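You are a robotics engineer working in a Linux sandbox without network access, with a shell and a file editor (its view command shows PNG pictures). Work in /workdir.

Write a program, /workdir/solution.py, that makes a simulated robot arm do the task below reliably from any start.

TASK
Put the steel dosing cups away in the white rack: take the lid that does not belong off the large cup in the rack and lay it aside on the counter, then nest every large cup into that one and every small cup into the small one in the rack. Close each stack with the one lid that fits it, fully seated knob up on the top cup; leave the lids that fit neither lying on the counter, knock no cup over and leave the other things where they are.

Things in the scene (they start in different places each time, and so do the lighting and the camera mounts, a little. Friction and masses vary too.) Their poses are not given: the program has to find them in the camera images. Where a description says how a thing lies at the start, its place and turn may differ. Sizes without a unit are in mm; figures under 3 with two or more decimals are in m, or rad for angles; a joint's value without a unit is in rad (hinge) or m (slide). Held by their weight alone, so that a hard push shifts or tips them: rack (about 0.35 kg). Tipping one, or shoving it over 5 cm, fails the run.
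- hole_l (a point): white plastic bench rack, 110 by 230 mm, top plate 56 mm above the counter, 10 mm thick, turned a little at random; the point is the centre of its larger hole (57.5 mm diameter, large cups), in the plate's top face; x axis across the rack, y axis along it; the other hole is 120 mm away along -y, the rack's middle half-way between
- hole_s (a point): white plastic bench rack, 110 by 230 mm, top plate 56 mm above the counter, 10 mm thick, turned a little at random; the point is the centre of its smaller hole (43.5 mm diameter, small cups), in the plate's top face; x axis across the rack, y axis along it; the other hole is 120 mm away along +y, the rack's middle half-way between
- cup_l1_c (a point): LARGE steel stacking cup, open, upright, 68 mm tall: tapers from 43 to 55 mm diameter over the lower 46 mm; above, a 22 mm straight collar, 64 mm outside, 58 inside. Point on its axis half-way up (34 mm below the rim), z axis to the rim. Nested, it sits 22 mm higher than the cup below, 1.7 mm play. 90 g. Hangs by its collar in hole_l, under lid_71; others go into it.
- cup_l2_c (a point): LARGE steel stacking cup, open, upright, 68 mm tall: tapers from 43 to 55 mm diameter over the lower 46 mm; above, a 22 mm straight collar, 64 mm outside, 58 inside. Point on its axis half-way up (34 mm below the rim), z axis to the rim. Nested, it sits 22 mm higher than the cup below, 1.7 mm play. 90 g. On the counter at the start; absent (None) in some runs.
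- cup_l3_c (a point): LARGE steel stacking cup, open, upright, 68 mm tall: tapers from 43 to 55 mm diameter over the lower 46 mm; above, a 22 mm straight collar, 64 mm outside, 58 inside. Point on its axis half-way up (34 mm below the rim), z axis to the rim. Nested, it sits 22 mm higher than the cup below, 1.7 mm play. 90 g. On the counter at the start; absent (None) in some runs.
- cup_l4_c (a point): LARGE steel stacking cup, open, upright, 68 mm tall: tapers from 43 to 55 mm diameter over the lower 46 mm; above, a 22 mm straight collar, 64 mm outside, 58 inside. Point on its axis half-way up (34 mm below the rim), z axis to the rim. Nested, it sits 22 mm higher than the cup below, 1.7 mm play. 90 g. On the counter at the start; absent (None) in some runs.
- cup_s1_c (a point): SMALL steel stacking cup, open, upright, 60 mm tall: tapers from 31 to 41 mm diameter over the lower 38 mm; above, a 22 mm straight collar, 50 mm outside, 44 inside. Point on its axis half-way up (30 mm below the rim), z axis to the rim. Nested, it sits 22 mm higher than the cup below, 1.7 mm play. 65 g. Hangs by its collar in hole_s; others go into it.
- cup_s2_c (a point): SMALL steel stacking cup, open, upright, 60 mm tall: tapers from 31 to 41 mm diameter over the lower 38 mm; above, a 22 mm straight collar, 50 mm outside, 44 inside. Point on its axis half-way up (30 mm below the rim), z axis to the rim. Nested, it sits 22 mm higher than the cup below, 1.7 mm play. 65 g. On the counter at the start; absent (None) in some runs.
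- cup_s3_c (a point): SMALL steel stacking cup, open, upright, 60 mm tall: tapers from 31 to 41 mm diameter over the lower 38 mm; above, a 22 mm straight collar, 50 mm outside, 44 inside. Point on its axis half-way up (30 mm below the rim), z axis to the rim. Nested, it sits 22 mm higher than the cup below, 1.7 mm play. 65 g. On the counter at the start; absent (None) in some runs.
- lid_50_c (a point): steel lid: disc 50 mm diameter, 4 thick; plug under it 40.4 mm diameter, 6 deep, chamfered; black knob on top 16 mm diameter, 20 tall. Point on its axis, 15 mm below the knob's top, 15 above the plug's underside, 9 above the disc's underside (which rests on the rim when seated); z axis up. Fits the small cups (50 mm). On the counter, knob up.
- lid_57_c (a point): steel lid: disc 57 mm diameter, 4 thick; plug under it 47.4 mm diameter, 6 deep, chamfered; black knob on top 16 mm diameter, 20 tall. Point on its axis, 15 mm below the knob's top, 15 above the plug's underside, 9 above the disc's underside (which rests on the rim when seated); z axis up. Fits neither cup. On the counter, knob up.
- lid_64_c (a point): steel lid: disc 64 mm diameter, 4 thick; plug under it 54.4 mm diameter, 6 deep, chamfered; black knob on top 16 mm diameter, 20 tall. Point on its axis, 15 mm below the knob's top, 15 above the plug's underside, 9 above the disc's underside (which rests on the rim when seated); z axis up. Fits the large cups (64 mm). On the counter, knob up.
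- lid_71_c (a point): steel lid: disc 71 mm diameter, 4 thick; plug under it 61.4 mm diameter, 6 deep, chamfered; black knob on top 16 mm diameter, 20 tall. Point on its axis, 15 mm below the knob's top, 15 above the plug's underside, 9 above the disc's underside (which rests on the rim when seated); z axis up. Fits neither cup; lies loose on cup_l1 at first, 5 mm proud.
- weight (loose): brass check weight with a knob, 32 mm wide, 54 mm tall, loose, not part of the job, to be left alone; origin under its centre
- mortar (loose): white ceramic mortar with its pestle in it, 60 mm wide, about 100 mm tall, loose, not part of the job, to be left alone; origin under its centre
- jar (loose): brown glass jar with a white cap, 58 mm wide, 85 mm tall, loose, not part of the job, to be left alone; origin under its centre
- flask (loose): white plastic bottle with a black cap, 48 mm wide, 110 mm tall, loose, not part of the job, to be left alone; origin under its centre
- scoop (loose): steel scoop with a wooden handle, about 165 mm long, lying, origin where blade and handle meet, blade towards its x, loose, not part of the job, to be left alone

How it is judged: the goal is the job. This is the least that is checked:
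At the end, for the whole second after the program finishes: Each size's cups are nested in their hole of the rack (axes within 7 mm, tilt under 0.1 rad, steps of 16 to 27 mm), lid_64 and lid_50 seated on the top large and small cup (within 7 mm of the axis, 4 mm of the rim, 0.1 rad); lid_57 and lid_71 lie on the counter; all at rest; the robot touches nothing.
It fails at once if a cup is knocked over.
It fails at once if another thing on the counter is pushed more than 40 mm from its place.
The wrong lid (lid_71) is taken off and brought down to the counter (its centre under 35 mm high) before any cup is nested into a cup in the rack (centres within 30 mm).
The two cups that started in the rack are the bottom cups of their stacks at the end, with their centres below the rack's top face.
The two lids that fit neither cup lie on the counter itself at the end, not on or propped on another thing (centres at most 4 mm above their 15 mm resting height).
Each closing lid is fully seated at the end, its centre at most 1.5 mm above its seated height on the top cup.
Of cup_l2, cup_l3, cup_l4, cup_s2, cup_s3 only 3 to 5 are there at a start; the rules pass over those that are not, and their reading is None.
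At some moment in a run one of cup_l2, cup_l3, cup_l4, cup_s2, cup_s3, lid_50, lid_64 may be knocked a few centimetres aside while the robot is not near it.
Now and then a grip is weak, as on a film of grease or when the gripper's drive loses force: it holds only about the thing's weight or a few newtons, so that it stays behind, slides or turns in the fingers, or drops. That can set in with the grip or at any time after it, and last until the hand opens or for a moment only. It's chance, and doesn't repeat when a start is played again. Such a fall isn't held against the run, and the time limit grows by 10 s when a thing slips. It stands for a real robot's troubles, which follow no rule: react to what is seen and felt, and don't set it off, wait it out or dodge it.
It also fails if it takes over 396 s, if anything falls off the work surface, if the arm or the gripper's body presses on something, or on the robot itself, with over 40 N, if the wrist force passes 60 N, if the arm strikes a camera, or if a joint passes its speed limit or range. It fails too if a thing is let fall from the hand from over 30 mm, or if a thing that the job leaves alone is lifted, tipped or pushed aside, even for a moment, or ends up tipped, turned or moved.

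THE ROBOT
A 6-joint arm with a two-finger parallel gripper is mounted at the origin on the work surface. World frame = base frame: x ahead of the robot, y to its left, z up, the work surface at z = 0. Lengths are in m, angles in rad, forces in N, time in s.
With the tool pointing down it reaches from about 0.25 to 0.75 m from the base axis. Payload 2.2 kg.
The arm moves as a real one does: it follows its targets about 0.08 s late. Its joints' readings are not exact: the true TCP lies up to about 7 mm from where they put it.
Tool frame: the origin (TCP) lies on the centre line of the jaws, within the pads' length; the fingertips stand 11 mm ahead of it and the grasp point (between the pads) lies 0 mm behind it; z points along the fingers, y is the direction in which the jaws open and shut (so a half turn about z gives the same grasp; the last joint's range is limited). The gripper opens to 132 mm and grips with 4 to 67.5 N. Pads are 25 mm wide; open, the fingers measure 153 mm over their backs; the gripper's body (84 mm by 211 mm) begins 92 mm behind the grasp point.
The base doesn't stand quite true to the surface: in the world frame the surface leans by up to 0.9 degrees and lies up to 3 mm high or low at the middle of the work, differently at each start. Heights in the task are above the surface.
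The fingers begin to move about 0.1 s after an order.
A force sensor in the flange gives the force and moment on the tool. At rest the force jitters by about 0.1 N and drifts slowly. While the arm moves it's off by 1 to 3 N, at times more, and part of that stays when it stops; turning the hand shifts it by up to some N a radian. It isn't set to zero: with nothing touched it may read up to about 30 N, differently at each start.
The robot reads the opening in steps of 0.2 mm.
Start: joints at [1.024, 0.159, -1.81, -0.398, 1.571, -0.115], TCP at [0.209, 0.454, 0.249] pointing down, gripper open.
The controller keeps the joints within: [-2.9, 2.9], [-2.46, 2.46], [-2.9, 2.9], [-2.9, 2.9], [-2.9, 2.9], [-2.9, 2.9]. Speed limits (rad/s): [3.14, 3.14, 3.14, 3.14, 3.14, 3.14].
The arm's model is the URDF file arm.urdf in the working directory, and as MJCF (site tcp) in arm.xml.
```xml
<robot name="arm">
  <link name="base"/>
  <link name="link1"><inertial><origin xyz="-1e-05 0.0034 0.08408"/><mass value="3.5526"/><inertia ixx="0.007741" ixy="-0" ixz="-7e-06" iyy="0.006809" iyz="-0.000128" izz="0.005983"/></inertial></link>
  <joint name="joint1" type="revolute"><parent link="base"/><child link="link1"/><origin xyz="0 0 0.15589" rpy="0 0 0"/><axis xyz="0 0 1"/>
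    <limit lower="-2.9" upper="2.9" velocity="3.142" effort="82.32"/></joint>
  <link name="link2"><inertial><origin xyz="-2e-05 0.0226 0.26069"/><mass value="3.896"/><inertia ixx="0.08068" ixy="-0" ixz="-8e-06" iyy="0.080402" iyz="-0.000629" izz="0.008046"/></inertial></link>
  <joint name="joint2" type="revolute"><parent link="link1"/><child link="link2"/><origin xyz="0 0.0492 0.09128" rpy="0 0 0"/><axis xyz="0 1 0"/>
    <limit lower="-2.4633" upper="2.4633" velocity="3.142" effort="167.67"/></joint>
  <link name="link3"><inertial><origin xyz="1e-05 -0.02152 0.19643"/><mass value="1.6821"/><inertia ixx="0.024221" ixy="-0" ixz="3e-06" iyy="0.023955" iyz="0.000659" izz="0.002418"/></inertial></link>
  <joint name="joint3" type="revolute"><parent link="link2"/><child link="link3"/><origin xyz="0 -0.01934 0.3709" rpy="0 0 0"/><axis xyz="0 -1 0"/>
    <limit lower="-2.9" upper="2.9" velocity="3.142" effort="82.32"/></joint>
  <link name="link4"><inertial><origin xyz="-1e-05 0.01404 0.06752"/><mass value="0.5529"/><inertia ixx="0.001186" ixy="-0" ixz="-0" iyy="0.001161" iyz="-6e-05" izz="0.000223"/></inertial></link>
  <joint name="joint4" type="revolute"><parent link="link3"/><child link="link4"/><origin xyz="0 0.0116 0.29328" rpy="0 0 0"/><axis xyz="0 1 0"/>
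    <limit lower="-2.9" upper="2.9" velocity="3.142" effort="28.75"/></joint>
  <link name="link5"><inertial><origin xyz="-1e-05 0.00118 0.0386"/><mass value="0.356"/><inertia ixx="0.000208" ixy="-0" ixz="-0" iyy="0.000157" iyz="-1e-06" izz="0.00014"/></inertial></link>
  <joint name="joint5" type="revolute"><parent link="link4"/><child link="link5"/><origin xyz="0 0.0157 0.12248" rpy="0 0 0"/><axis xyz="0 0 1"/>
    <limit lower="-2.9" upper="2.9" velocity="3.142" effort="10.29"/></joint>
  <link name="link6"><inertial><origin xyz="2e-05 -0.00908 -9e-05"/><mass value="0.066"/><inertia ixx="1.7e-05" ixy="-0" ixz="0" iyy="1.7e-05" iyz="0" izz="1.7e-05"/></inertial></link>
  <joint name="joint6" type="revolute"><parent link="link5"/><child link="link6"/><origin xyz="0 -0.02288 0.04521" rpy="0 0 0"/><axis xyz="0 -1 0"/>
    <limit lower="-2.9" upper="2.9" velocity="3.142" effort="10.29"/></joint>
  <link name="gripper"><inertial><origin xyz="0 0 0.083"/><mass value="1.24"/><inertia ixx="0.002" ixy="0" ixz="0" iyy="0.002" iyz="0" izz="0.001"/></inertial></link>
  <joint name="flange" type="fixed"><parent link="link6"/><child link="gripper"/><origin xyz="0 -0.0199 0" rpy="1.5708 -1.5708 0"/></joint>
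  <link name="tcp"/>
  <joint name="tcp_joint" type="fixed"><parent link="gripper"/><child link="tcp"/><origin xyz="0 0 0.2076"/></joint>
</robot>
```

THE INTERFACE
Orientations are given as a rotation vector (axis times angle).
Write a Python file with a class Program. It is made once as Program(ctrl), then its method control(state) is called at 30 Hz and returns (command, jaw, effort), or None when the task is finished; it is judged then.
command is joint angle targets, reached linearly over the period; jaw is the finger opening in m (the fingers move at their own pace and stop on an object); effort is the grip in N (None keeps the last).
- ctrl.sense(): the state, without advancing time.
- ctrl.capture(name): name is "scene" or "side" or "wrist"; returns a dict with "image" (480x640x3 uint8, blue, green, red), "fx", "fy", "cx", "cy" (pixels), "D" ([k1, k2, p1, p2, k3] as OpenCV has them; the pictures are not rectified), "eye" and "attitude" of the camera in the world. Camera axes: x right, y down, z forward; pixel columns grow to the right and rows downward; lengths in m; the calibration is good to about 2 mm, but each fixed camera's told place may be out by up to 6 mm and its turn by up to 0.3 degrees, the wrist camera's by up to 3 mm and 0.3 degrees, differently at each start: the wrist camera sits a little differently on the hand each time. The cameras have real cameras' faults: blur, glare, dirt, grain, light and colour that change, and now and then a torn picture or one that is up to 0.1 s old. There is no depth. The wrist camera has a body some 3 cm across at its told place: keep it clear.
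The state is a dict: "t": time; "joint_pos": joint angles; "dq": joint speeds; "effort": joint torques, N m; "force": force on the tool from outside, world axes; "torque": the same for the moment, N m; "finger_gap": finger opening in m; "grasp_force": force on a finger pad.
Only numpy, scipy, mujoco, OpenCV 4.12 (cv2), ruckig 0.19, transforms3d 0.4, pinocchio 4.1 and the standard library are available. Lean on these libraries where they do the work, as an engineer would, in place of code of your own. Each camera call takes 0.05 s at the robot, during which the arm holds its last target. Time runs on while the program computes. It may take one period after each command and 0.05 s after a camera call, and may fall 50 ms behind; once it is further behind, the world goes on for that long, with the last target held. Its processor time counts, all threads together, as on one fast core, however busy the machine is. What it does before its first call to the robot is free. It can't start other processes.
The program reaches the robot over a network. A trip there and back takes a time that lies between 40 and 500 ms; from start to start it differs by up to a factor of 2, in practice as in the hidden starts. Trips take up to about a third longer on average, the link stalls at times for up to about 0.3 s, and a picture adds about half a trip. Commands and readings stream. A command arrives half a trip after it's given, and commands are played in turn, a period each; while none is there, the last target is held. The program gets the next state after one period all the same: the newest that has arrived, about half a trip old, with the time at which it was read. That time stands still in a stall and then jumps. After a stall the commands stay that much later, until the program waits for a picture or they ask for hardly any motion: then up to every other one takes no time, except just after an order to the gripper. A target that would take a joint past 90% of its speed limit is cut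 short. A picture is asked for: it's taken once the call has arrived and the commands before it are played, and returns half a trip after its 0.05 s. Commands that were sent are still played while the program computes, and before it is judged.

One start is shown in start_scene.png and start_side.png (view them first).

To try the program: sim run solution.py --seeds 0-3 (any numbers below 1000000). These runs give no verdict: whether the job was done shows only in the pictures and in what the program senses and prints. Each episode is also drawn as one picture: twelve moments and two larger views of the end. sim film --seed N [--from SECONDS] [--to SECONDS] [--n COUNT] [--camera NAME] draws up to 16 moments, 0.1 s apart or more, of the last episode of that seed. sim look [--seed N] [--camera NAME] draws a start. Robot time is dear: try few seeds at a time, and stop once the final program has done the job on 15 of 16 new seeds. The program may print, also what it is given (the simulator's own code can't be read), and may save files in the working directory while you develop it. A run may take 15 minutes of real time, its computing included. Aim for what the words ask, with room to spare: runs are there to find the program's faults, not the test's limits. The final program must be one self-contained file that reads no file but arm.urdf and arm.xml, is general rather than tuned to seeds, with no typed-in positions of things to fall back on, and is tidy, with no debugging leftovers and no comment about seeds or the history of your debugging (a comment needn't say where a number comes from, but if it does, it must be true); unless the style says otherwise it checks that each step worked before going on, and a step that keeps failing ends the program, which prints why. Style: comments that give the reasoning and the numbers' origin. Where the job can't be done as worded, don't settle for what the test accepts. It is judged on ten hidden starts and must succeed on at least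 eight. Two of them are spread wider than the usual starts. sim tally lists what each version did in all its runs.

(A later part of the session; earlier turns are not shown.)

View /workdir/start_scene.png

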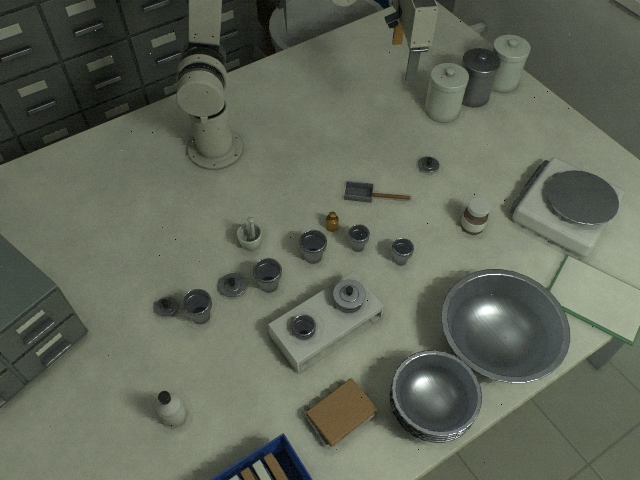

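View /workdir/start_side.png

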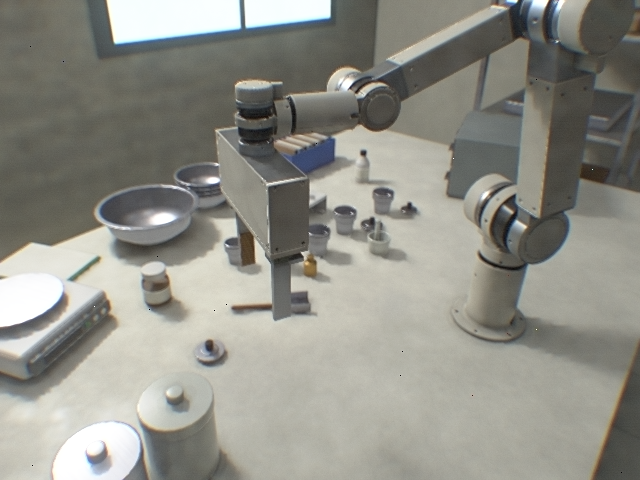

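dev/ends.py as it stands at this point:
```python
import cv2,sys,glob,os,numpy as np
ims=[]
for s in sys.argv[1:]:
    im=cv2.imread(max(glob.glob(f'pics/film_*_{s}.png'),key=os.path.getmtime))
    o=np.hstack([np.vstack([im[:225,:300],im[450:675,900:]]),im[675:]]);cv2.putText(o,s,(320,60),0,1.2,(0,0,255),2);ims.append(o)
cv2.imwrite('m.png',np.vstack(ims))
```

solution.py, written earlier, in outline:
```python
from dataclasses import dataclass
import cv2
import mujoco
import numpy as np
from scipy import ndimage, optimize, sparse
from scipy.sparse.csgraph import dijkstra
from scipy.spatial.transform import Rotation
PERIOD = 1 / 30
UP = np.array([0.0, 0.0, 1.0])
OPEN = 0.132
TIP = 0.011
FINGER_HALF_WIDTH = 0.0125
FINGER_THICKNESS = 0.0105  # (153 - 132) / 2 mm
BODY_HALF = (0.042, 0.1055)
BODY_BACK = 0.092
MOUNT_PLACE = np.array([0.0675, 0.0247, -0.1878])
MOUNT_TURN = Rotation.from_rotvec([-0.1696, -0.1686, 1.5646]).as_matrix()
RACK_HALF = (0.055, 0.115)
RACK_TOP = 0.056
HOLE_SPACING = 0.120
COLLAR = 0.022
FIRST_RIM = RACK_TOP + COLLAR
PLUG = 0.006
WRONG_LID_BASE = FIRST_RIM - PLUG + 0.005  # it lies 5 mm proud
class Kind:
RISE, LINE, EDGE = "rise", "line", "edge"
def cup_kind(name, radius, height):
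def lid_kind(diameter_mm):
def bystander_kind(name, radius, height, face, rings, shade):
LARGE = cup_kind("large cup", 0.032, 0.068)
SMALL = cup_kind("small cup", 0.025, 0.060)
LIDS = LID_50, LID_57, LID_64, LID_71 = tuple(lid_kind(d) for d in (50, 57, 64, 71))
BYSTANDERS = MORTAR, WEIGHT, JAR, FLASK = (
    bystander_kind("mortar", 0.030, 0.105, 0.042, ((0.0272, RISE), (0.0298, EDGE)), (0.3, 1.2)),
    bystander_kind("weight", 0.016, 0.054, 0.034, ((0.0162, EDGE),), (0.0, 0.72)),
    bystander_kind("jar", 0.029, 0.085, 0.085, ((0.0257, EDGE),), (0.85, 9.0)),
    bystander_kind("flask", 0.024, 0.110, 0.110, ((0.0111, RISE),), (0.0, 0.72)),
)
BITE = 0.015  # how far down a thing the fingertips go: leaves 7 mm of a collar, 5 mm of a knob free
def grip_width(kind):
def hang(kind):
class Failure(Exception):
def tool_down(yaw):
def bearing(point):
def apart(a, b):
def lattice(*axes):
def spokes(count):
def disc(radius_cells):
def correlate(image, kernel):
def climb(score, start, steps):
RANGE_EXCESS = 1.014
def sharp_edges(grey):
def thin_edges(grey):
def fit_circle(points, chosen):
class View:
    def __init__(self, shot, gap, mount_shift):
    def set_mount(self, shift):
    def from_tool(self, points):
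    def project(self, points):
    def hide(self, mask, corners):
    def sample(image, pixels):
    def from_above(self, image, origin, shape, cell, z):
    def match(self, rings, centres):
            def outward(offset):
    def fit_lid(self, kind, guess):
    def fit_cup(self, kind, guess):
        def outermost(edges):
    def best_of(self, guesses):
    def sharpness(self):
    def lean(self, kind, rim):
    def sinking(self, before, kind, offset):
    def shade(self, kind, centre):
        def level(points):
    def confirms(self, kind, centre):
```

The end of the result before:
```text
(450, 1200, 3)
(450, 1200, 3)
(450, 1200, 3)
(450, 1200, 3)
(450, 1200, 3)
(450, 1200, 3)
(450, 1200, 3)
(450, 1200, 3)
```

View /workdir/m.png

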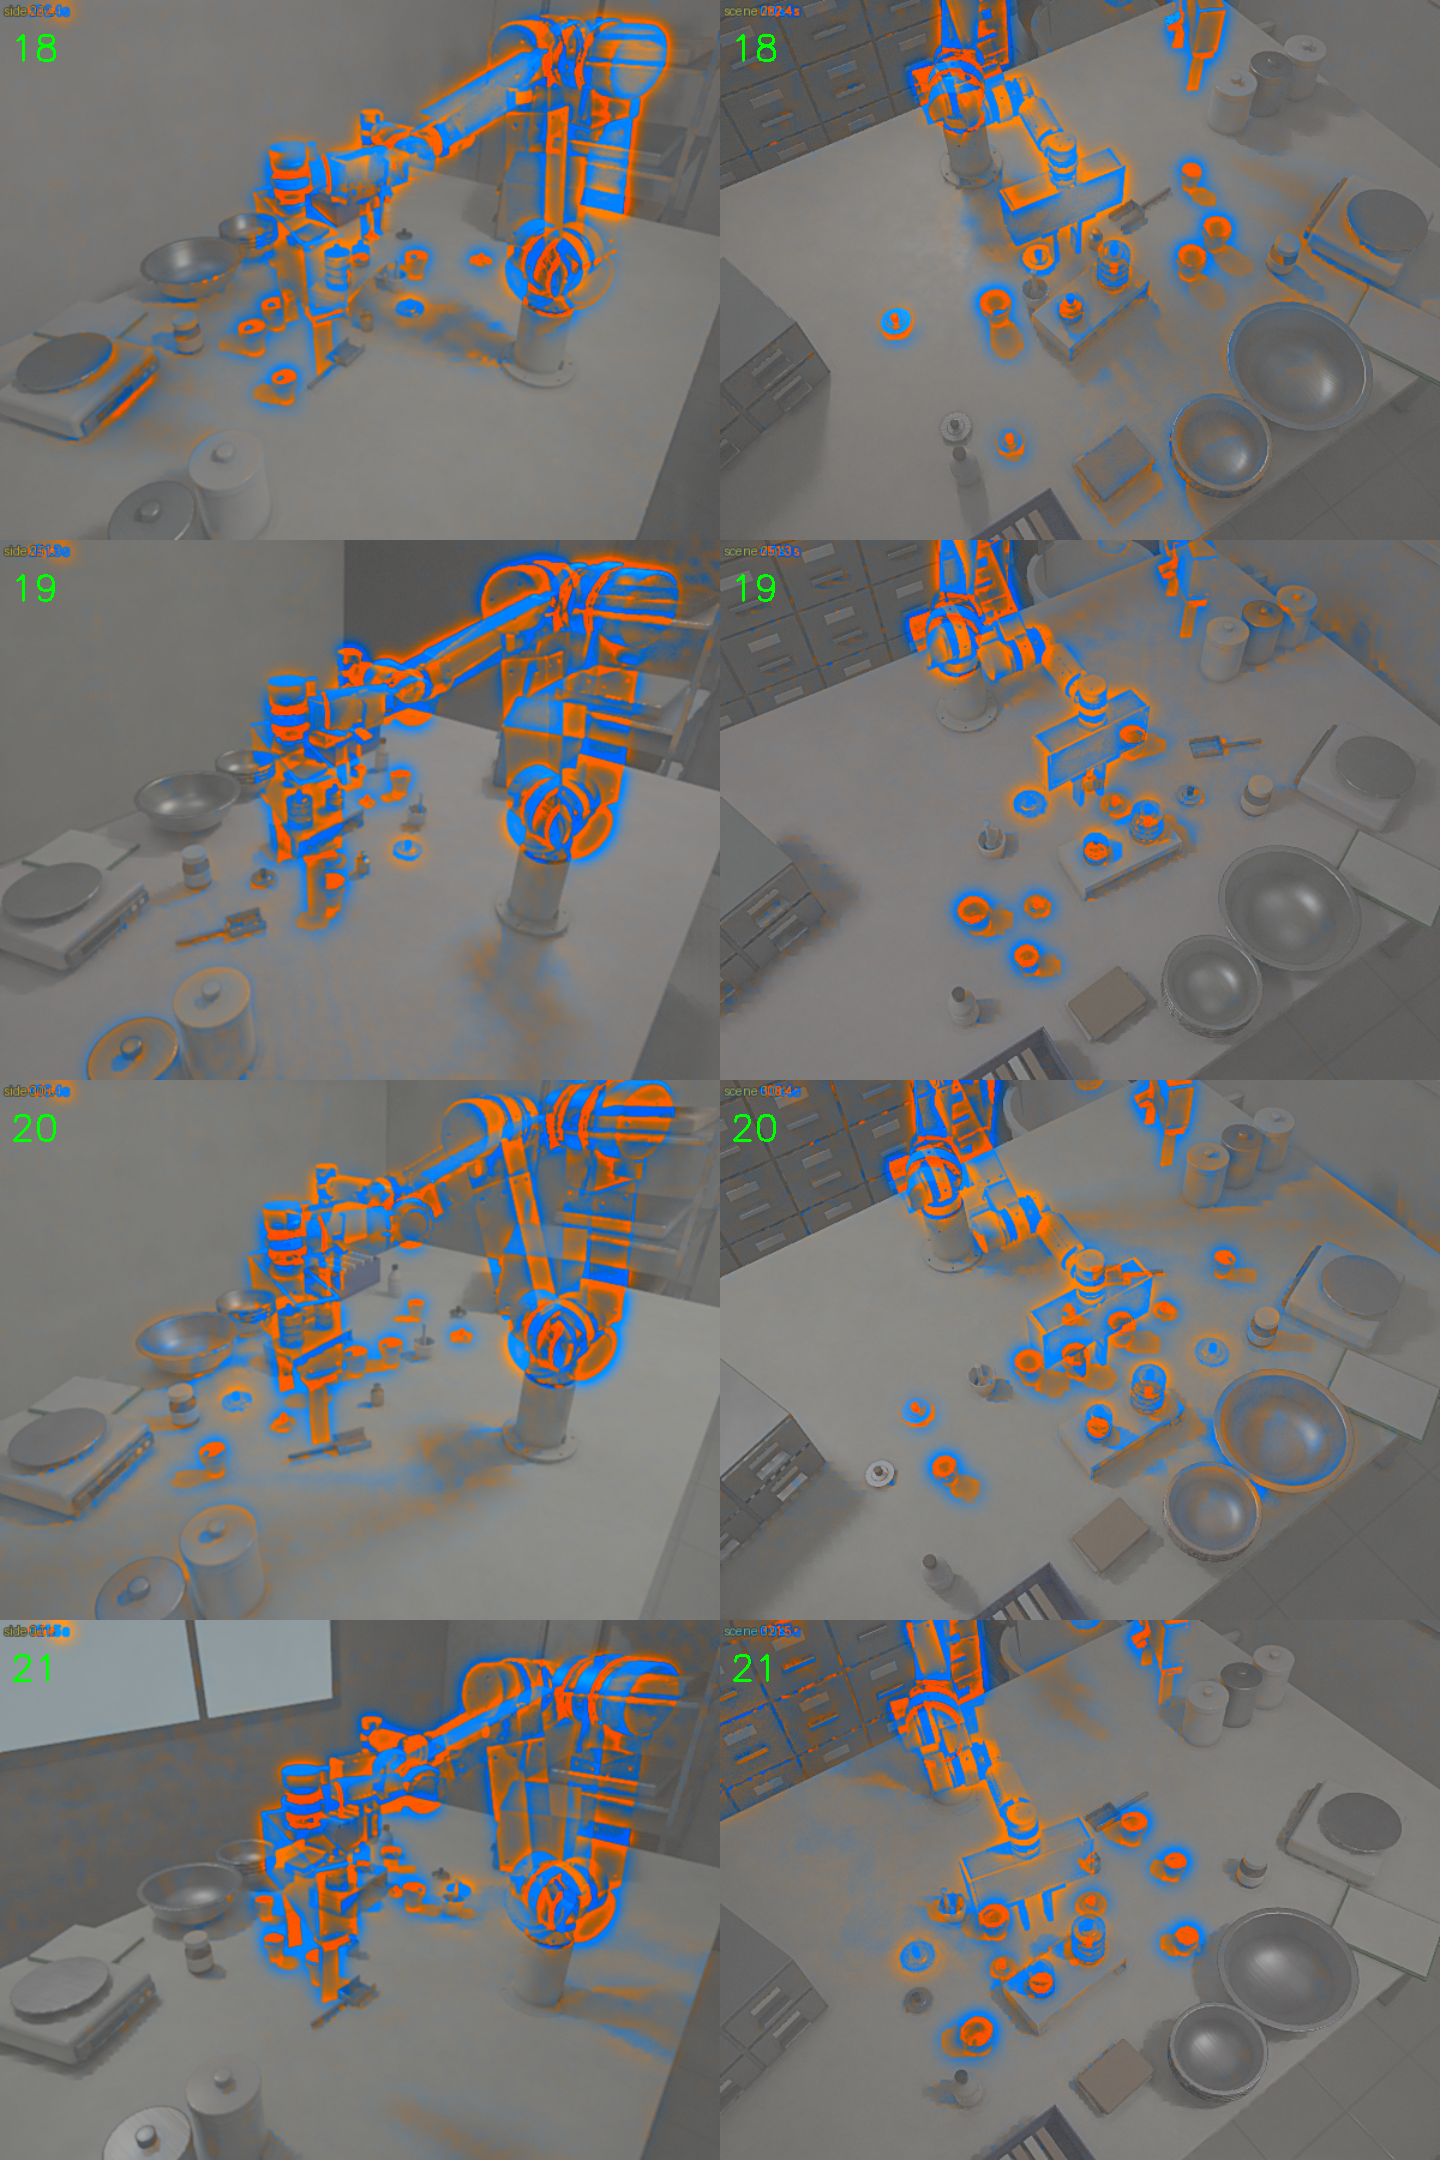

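```bash
cd /workdir && cat > dev/diff2.py <<'E'
import cv2,subprocess,numpy as np
O={18:dict(scoop=(1135,210),mortar=(1035,288),jar=(1283,255),flask=(962,468),rackS=(1062,345),rackL=(1142,292)),
19:dict(scoop=(1220,745),mortar=(991,838),jar=(1257,797),flask=(962,1005),lid57=(1188,795),rackS=(1080,888),rackL=(1173,845)),
20:dict(mortar=(981,1378),jar=(1263,1327),flask=(935,1572),rackS=(1090,1463),rackL=(1180,1415)),
21:dict(scoop=(1100,1815),mortar=(950,1903),jar=(1252,1872),flask=(964,2088),rackS=(1033,2018),rackL=(1120,1968))}
for k,(s,d) in enumerate(O.items()):
    im=cv2.imread(subprocess.run(f'sim film --seed {s} --n 2 --camera scene',shell=True,capture_output=True,text=True).stdout.split()[-1])
    g=np.log(im.mean(2)+8).astype('f');g=cv2.GaussianBlur(g,(0,0),.7)-cv2.GaussianBlur(g,(0,0),2);a,b=g[:,:600],g[:,600:]
    for n,(x,y) in d.items():
        x=int((x-720)/1.2);y=int((y-540*k)/1.2);w=np.s_[y-13:y+14,x-13:x+14]
        c,M=cv2.findTransformECC(a[w].copy(),b[w].copy(),np.eye(2,3,dtype='f'),cv2.MOTION_TRANSLATION,(3,50,1e-5),None,1);print(s,n,M[:,2].round(2),round(c,2))
E
python3 dev/diff2.py; sim run solution.py --seeds 22-25 | sed 's/large cup/L/g;s/small cup/S/g'; python3 dev/ends.py 22 23 24 25; sim tally | tail -1
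```

View /workdir/m.png

```text
18 scoop [0.08 0.04] 0.94
18 mortar [-0.07 -0.01] 0.92
18 jar [ 0.01 -0.04] 0.94
18 flask [0.02 0.02] 1.0
18 rackS [-0.31 -0.36] 0.87
18 rackL [-0.55 -0.66] 0.85
19 scoop [-0.13  0.09] 0.94
19 mortar [ 0.03 -0.01] 1.0
19 jar [ 0.02 -0.  ] 0.99
19 flask [-0.05 -0.01] 1.0
19 lid57 [ 0.01 -0.09] 0.93
19 rackS [ 0.04 -0.2 ] 0.94
19 rackL [-0.22 -0.17] 0.86
20 mortar [ 0.02 -0.02] 0.99
20 jar [0.03 0.03] 0.97
20 flask [ 0. -0.] 1.0
20 rackS [-0.24 -0.34] 0.92
20 rackL [-0.52 -0.45] 0.77
21 scoop [-0.02  0.13] 0.93
21 mortar [-0.33  0.25] 0.69
21 jar [-0.02 -0.02] 1.0
21 flask [ 0.02 -0.01] 1.0
21 rackS [0.08 0.07] 0.97
21 rackL [-0.04  0.17] 0.96
seed 22: ran (291.77 s, 13.98 s of it while the program computed)
  peaks (forces smoothed over 0.04 s; joint_speed as a share of its limit): {'wrist_N': 14.96, 'joint_speed': 0.55}
  printed:
     26.7 s: on the counter: flask, jar, L, L, L, lid_50, lid_57, lid_64, mortar, S, S, weight
     70.9 s: the wrong lid lies on the counter
    102.4 s: 2 Ls are stacked (felt at -2.1 mm)
    127.8 s: 3 Ls are stacked (felt at +0.6 mm)
    160.3 s: 2 Ss are stacked (felt at -0.0 mm)
    187.2 s: 4 Ls are stacked (felt at -1.2 mm)
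    215.2 s: 3 Ss are stacked (felt at +0.0 mm)
    252.7 s: the Ls are closed with lid_64 (felt at +0.2 mm, seen 0.5 mm off the axis)
    289.8 s: the Ss are closed with lid_50 (felt at -0.0 mm, seen 0.9 mm off the axis)
    289.8 s: done
seed 23: ran (314.53 s, 13.63 s of it while the program computed)
  peaks (forces smoothed over 0.04 s; joint_speed as a share of its limit): {'wrist_N': 17.87, 'joint_speed': 0.47}
  printed:
     28.9 s: on the counter: flask, jar, L, L, L, lid_50, lid_57, lid_64, mortar, S, S, weight
     70.7 s: the wrong lid lies on the counter
    102.8 s: 2 Ss are stacked (felt at +0.1 mm)
    134.7 s: 2 Ls are stacked (felt at +0.1 mm)
    137.2 s: a lid_50 is no longer where it was
    144.5 s: on the counter: flask, jar, L, L, lid_50, lid_57, lid_64, lid_71, mortar, S, weight
    172.8 s: 3 Ls are stacked (felt at -0.1 mm)
    202.6 s: 4 Ls are stacked (felt at +0.4 mm)
    233.1 s: 3 Ss are stacked (felt at +0.5 mm)
    272.1 s: the Ls are closed with lid_64 (felt at +0.2 mm, seen 0.3 mm off the axis)
    312.7 s: the Ss are closed with lid_50 (felt at +0.6 mm, seen 0.9 mm off the axis)
    312.7 s: done
seed 24: ran (246.53 s, 12.74 s of it while the program computed)
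  peaks (forces smoothed over 0.04 s; joint_speed as a share of its limit): {'wrist_N': 12.76, 'joint_speed': 0.49}
  printed:
     26.4 s: on the counter: flask, jar, L, L, lid_50, lid_57, lid_64, mortar, S, weight
     38.3 s: a L is no longer where it was
     44.9 s: on the counter: flask, jar, L, L, lid_50, lid_57, lid_64, mortar, S, weight
     78.1 s: the wrong lid lies on the counter
    105.6 s: 2 Ls are stacked (felt at +0.2 mm)
    119.9 s: the grip on the S didn't hold
    144.7 s: 2 Ss are stacked (felt at +0.1 mm)
    173.8 s: 3 Ls are stacked (felt at +2.1 mm)
    206.5 s: the Ls are closed with lid_64 (felt at +0.4 mm, seen 1.1 mm off the axis)
    244.5 s: the Ss are closed with lid_50 (felt at +0.8 mm, seen 1.3 mm off the axis)
    244.5 s: done
seed 25: ran (258.04 s, 12.18 s of it while the program computed)
  peaks (forces smoothed over 0.04 s; joint_speed as a share of its limit): {'wrist_N': 29.08, 'joint_speed': 0.47}
  printed:
     29.7 s: on the counter: flask, jar, L, L, lid_50, lid_57, lid_64, mortar, S, weight
     71.9 s: the wrong lid lies on the counter
    104.8 s: 2 Ls are stacked (felt at -0.8 mm)
    142.4 s: 3 Ls are stacked (felt at -0.6 mm)
    176.5 s: 2 Ss are stacked (felt at +2.5 mm)
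    214.7 s: the Ls are closed with lid_64 (felt at +0.6 mm, seen 0.4 mm off the axis)
    256.1 s: the Ss are closed with lid_50 (felt at +0.9 mm, seen 0.2 mm off the axis)
    256.1 s: done
seed 22 drawn, picture: /workdir/pics/film_41_22.png
seed 23 drawn, picture: /workdir/pics/film_41_23.png
seed 24 drawn, picture: /workdir/pics/film_41_24.png
seed 25 drawn, picture: /workdir/pics/film_41_25.png
4 run
version 11, solution.py as it stands: 12 runs, on seeds 10,15-25; peak wrist force 29 N, highest fall 1 mm, largest shift of a thing to be left alone 2 mm
```

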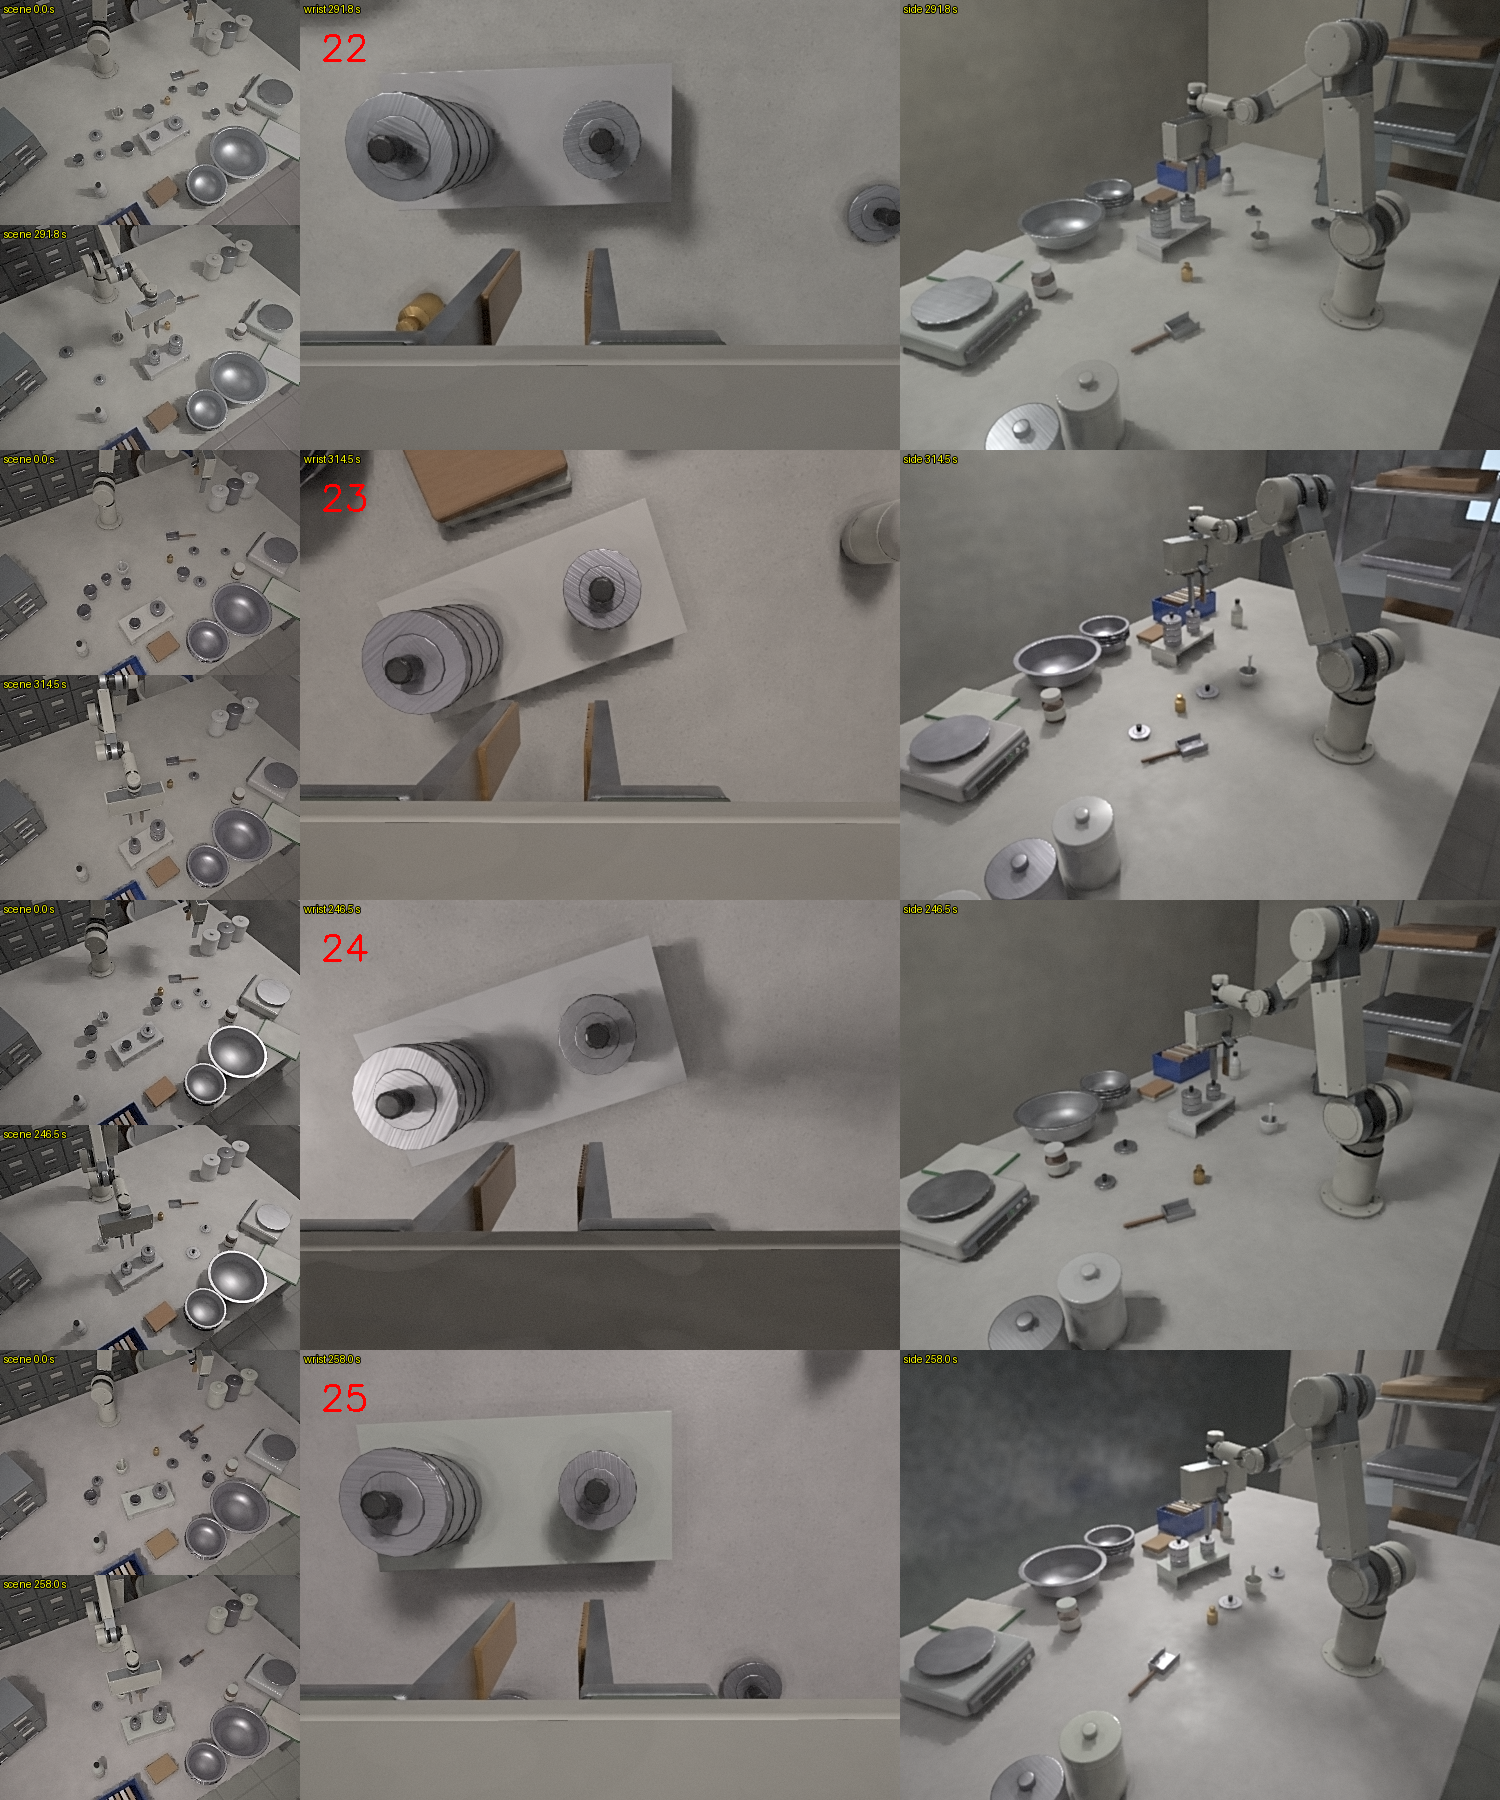

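```bash
cd /workdir && sim run solution.py --seeds 26-29 | sed 's/large cup/L/g;s/small cup/S/g'; python3 dev/ends.py 26 27 28 29; sim tally | tail -1
```

View /workdir/m.png

```text
seed 26: ran (119.69 s, 9.43 s of it while the program computed)
  peaks (forces smoothed over 0.04 s; joint_speed as a share of its limit): {'wrist_N': 20.85, 'joint_speed': 0.38}
  printed:
     27.1 s: on the counter: flask, jar, L, L, L, lid_50, lid_57, lid_64, mortar, S, S, weight
     66.8 s: the wrong lid lies on the counter
     77.4 s: the top of the Ls can't be made out
     87.5 s: the top of the Ls can't be made out
     97.6 s: the top of the Ls can't be made out
    107.6 s: the top of the Ls can't be made out
    117.8 s: the top of the Ls can't be made out
    117.8 s: giving up: a step failed 5 times, last because the top of the Ls can't be made out
seed 27: ran (261.67 s, 11.95 s of it while the program computed)
  peaks (forces smoothed over 0.04 s; joint_speed as a share of its limit): {'wrist_N': 17.42, 'joint_speed': 0.53}
  printed:
     29.3 s: on the counter: flask, jar, L, lid_50, lid_57, lid_64, mortar, S, S, weight
     71.2 s: the wrong lid lies on the counter
    101.6 s: 2 Ss are stacked (felt at +1.1 mm)
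    119.8 s: the grip on the S didn't hold
    147.9 s: 3 Ss are stacked (felt at +2.4 mm)
    182.9 s: 2 Ls are stacked (felt at -1.8 mm)
    218.8 s: the Ls are closed with lid_64 (felt at +0.6 mm, seen 0.7 mm off the axis)
    259.6 s: the Ss are closed with lid_50 (felt at +1.1 mm, seen 0.3 mm off the axis)
    259.6 s: done
seed 28: ran (343.0 s, 14.42 s of it while the program computed)
  peaks (forces smoothed over 0.04 s; joint_speed as a share of its limit): {'wrist_N': 23.52, 'joint_speed': 0.56}
  printed:
     30.1 s: on the counter: flask, jar, L, L, L, lid_50, lid_57, lid_64, mortar, S, S, weight
     42.7 s: a S is no longer where it was
     50.0 s: on the counter: flask, jar, L, L, L, lid_50, lid_57, lid_64, mortar, S, S, weight
     88.9 s: the wrong lid lies on the counter
    121.6 s: 2 Ls are stacked (felt at +0.4 mm)
    154.5 s: 2 Ss are stacked (felt at +1.4 mm)
    183.3 s: 3 Ss are stacked (felt at -0.3 mm)
    212.4 s: 3 Ls are stacked (felt at +0.7 mm)
    244.6 s: 4 Ls are stacked (felt at -0.3 mm)
    273.5 s: the grip on the lid_64 didn't hold
    298.7 s: the Ls are closed with lid_64 (felt at +0.2 mm, seen 0.4 mm off the axis)
    341.1 s: the Ss are closed with lid_50 (felt at -0.1 mm, seen 0.2 mm off the axis)
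    341.1 s: done
seed 29: ran (374.37 s, 20.56 s of it while the program computed)
  peaks (forces smoothed over 0.04 s; joint_speed as a share of its limit): {'wrist_N': 16.32, 'joint_speed': 0.46}
  printed:
     28.6 s: on the counter: flask, jar, L, L, L, lid_50, lid_57, lid_64, mortar, S, weight
     44.4 s: on the counter: flask, jar, L, L, L, lid_50, lid_57, lid_64, mortar, S, S, weight
     52.3 s: on the counter: flask, jar, L, L, L, lid_50, lid_57, lid_64, mortar, S, S, weight
     85.3 s: the wrong lid lies on the counter
    115.9 s: 2 Ss are stacked (felt at +0.6 mm)
    146.3 s: 2 Ls are stacked (felt at -0.1 mm)
    178.1 s: 3 Ss are stacked (felt at +1.1 mm)
    195.7 s: the grip on the L didn't hold
    224.2 s: 3 Ls are stacked (felt at +1.2 mm)
    252.4 s: 4 Ls are stacked (felt at -0.0 mm)
    267.4 s: the lid_64 doesn't show from close by
    275.1 s: on the counter: flask, jar, lid_50, lid_57, lid_64, lid_71, mortar, weight
    294.0 s: the lid_64 doesn't show from close by
    301.7 s: on the counter: flask, jar, lid_50, lid_57, lid_64, lid_71, mortar, weight
    320.2 s: the lid_64 doesn't show from close by
    327.9 s: on the counter: flask, jar, lid_50, lid_57, lid_64, lid_71, mortar, weight
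    346.3 s: the lid_64 doesn't show from close by
    354.1 s: on the counter: flask, jar, lid_50, lid_57, lid_64, lid_71, mortar, weight
    372.5 s: the lid_64 doesn't show from close by
    372.5 s: giving up: a step failed 5 times, last because the lid_64 doesn't show from close by
seed 26 drawn, picture: /workdir/pics/film_45_26.png
seed 27 drawn, picture: /workdir/pics/film_45_27.png
seed 28 drawn, picture: /workdir/pics/film_45_28.png
seed 29 drawn, picture: /workdir/pics/film_45_29.png
4 run
version 11, solution.py as it stands: 16 runs, on seeds 10,15-29; peak wrist force 29 N, highest fall 1 mm, largest shift of a thing to be left alone 2 mm
```

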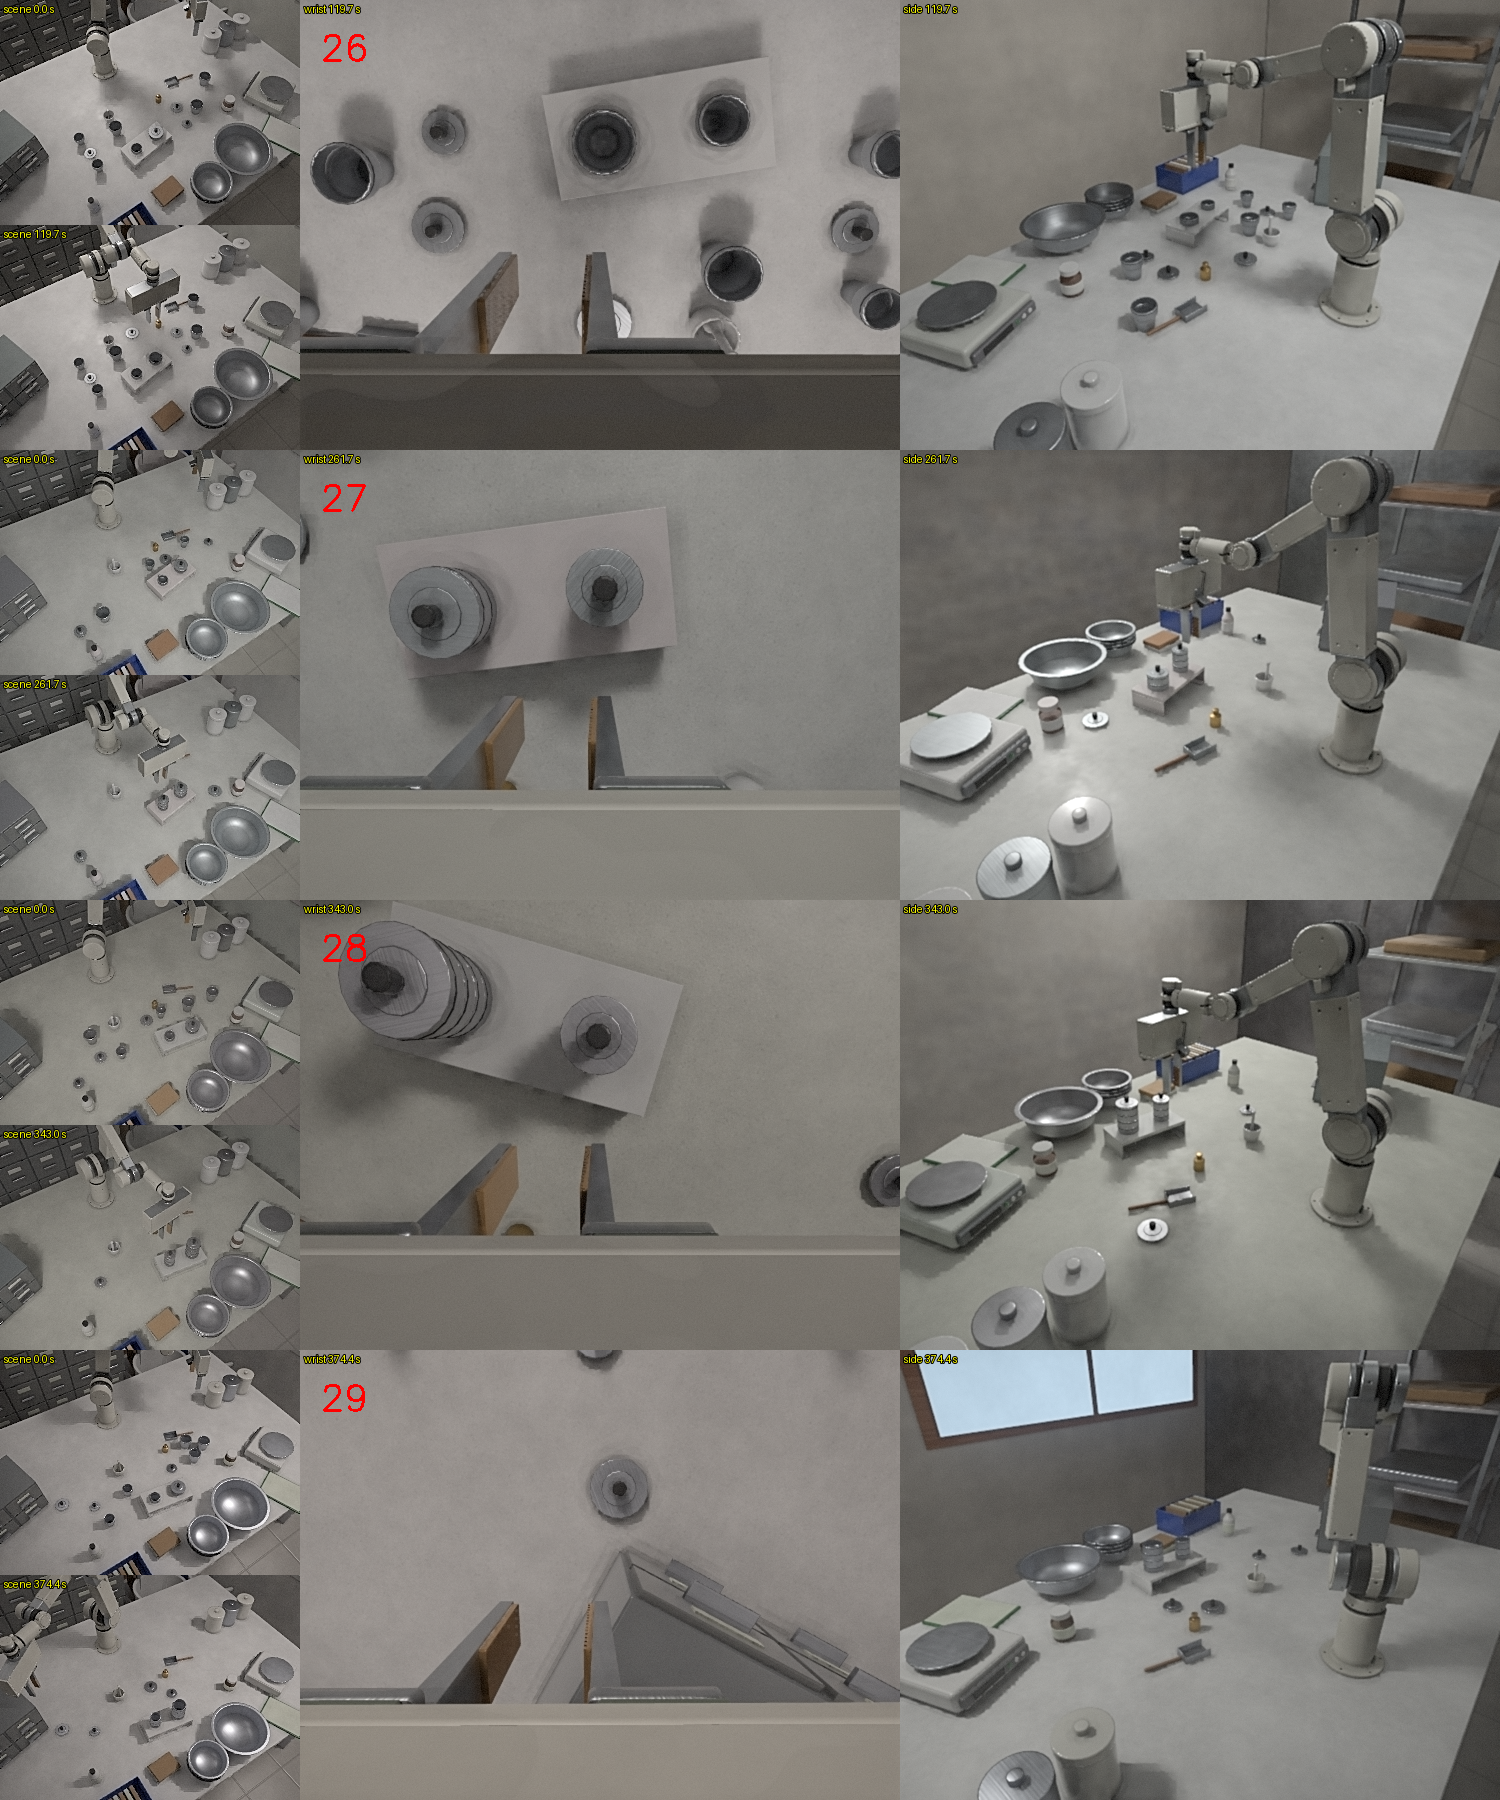

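```bash
cd /workdir && cp solution.py dev/v11.py; cat dev/logged.py - > dev/d26.py <<'E'
ATTEMPTS=1
E
cat dev/logged.py - > dev/d29.py <<'E'
ATTEMPTS=1
def _l(s,stack):
    yield from s.pick(s.counter.loose(LID_64)[0])
    raise Failure('picked')
Program.lay_wrong_lid_aside=_l
E
dev/go 26 dev/d26.py; sim run dev/d29.py --seeds 29; for f in runs/*.txt; do echo $f; cut -c1-330 $f; done
```

```text
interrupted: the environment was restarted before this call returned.
```

Call bash:
```json
{"restart": true}
```

```bash
cd /workdir && timeout 60 sim tally | cut -c1-190; cmp solution.py dev/v11.py && echo same-as-v11; timeout 60 python3 -c "import solution; print('imports', solution.Program)"; wc -l solution.py; grep -nEi "seed|debug|todo|inject|pickle|imwrite|open\(|print\(|from_xml|^import|^from" solution.py
```

```text
version 1, dev/p0.py: 1 runs, on seeds 1; peak wrist force 0 N, highest fall 0 mm, largest shift of a thing to be left alone 0 mm
version 2, dev/p1.py: 4 runs, on seeds 1-4; peak wrist force 6 N, highest fall 0 mm, largest shift of a thing to be left alone 0 mm
version 3, dev/p2.py: 3 runs, on seeds 5-7; peak wrist force 5 N, highest fall 0 mm, largest shift of a thing to be left alone 0 mm
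version 4, dev/logged.py: 1 runs, on seeds 1; peak wrist force 17 N, highest fall 0 mm, largest shift of a thing to be left alone 0 mm
version 5, dev/logged.py: 4 runs, on seeds 2-5; peak wrist force 30 N, highest fall 13 mm, largest shift of a thing to be left alone 0 mm
version 6, dev/logged.py: 4 runs, on seeds 5-8; peak wrist force 24 N, highest fall 1 mm, largest shift of a thing to be left alone 0 mm
version 7, dev/logged.py: 4 runs, on seeds 8-11; peak wrist force 60 N, highest fall 0 mm, largest shift of a thing to be left alone 5 mm
version 8, dev/logged.py: 4 runs, on seeds 10,12-14; peak wrist force 36 N, highest fall 7 mm, largest shift of a thing to be left alone 1 mm
version 9, dev/injected.py: 3 runs, on seeds 7,9,11; peak wrist force 28 N, highest fall 14 mm, largest shift of a thing to be left alone 4 mm
version 10, dev/logged.py: 1 runs, on seeds 10; peak wrist force 28 N, highest fall 0 mm, largest shift of a thing to be left alone 0 mm
version 11, solution.py as it stands: 16 runs, on seeds 10,15-29; peak wrist force 29 N, highest fall 1 mm, largest shift of a thing to be left alone 2 mm
version 12, dev/d26.py: 1 runs, on seeds 26; peak wrist force 19 N, highest fall 0 mm, largest shift of a thing to be left alone 0 mm
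same-as-v11
imports <class 'solution.Program'>
1506 solution.py
11:from dataclasses import dataclass
13:import cv2
14:import mujoco
15:import numpy as np
16:from scipy import ndimage, optimize, sparse
17:from scipy.sparse.csgraph import dijkstra
18:from scipy.spatial.transform import Rotation
884:        self.model = mujoco.MjModel.from_xml_path("arm.xml")
1079:        print(f"{self.arm.now:5.1f} s: {text}")
```

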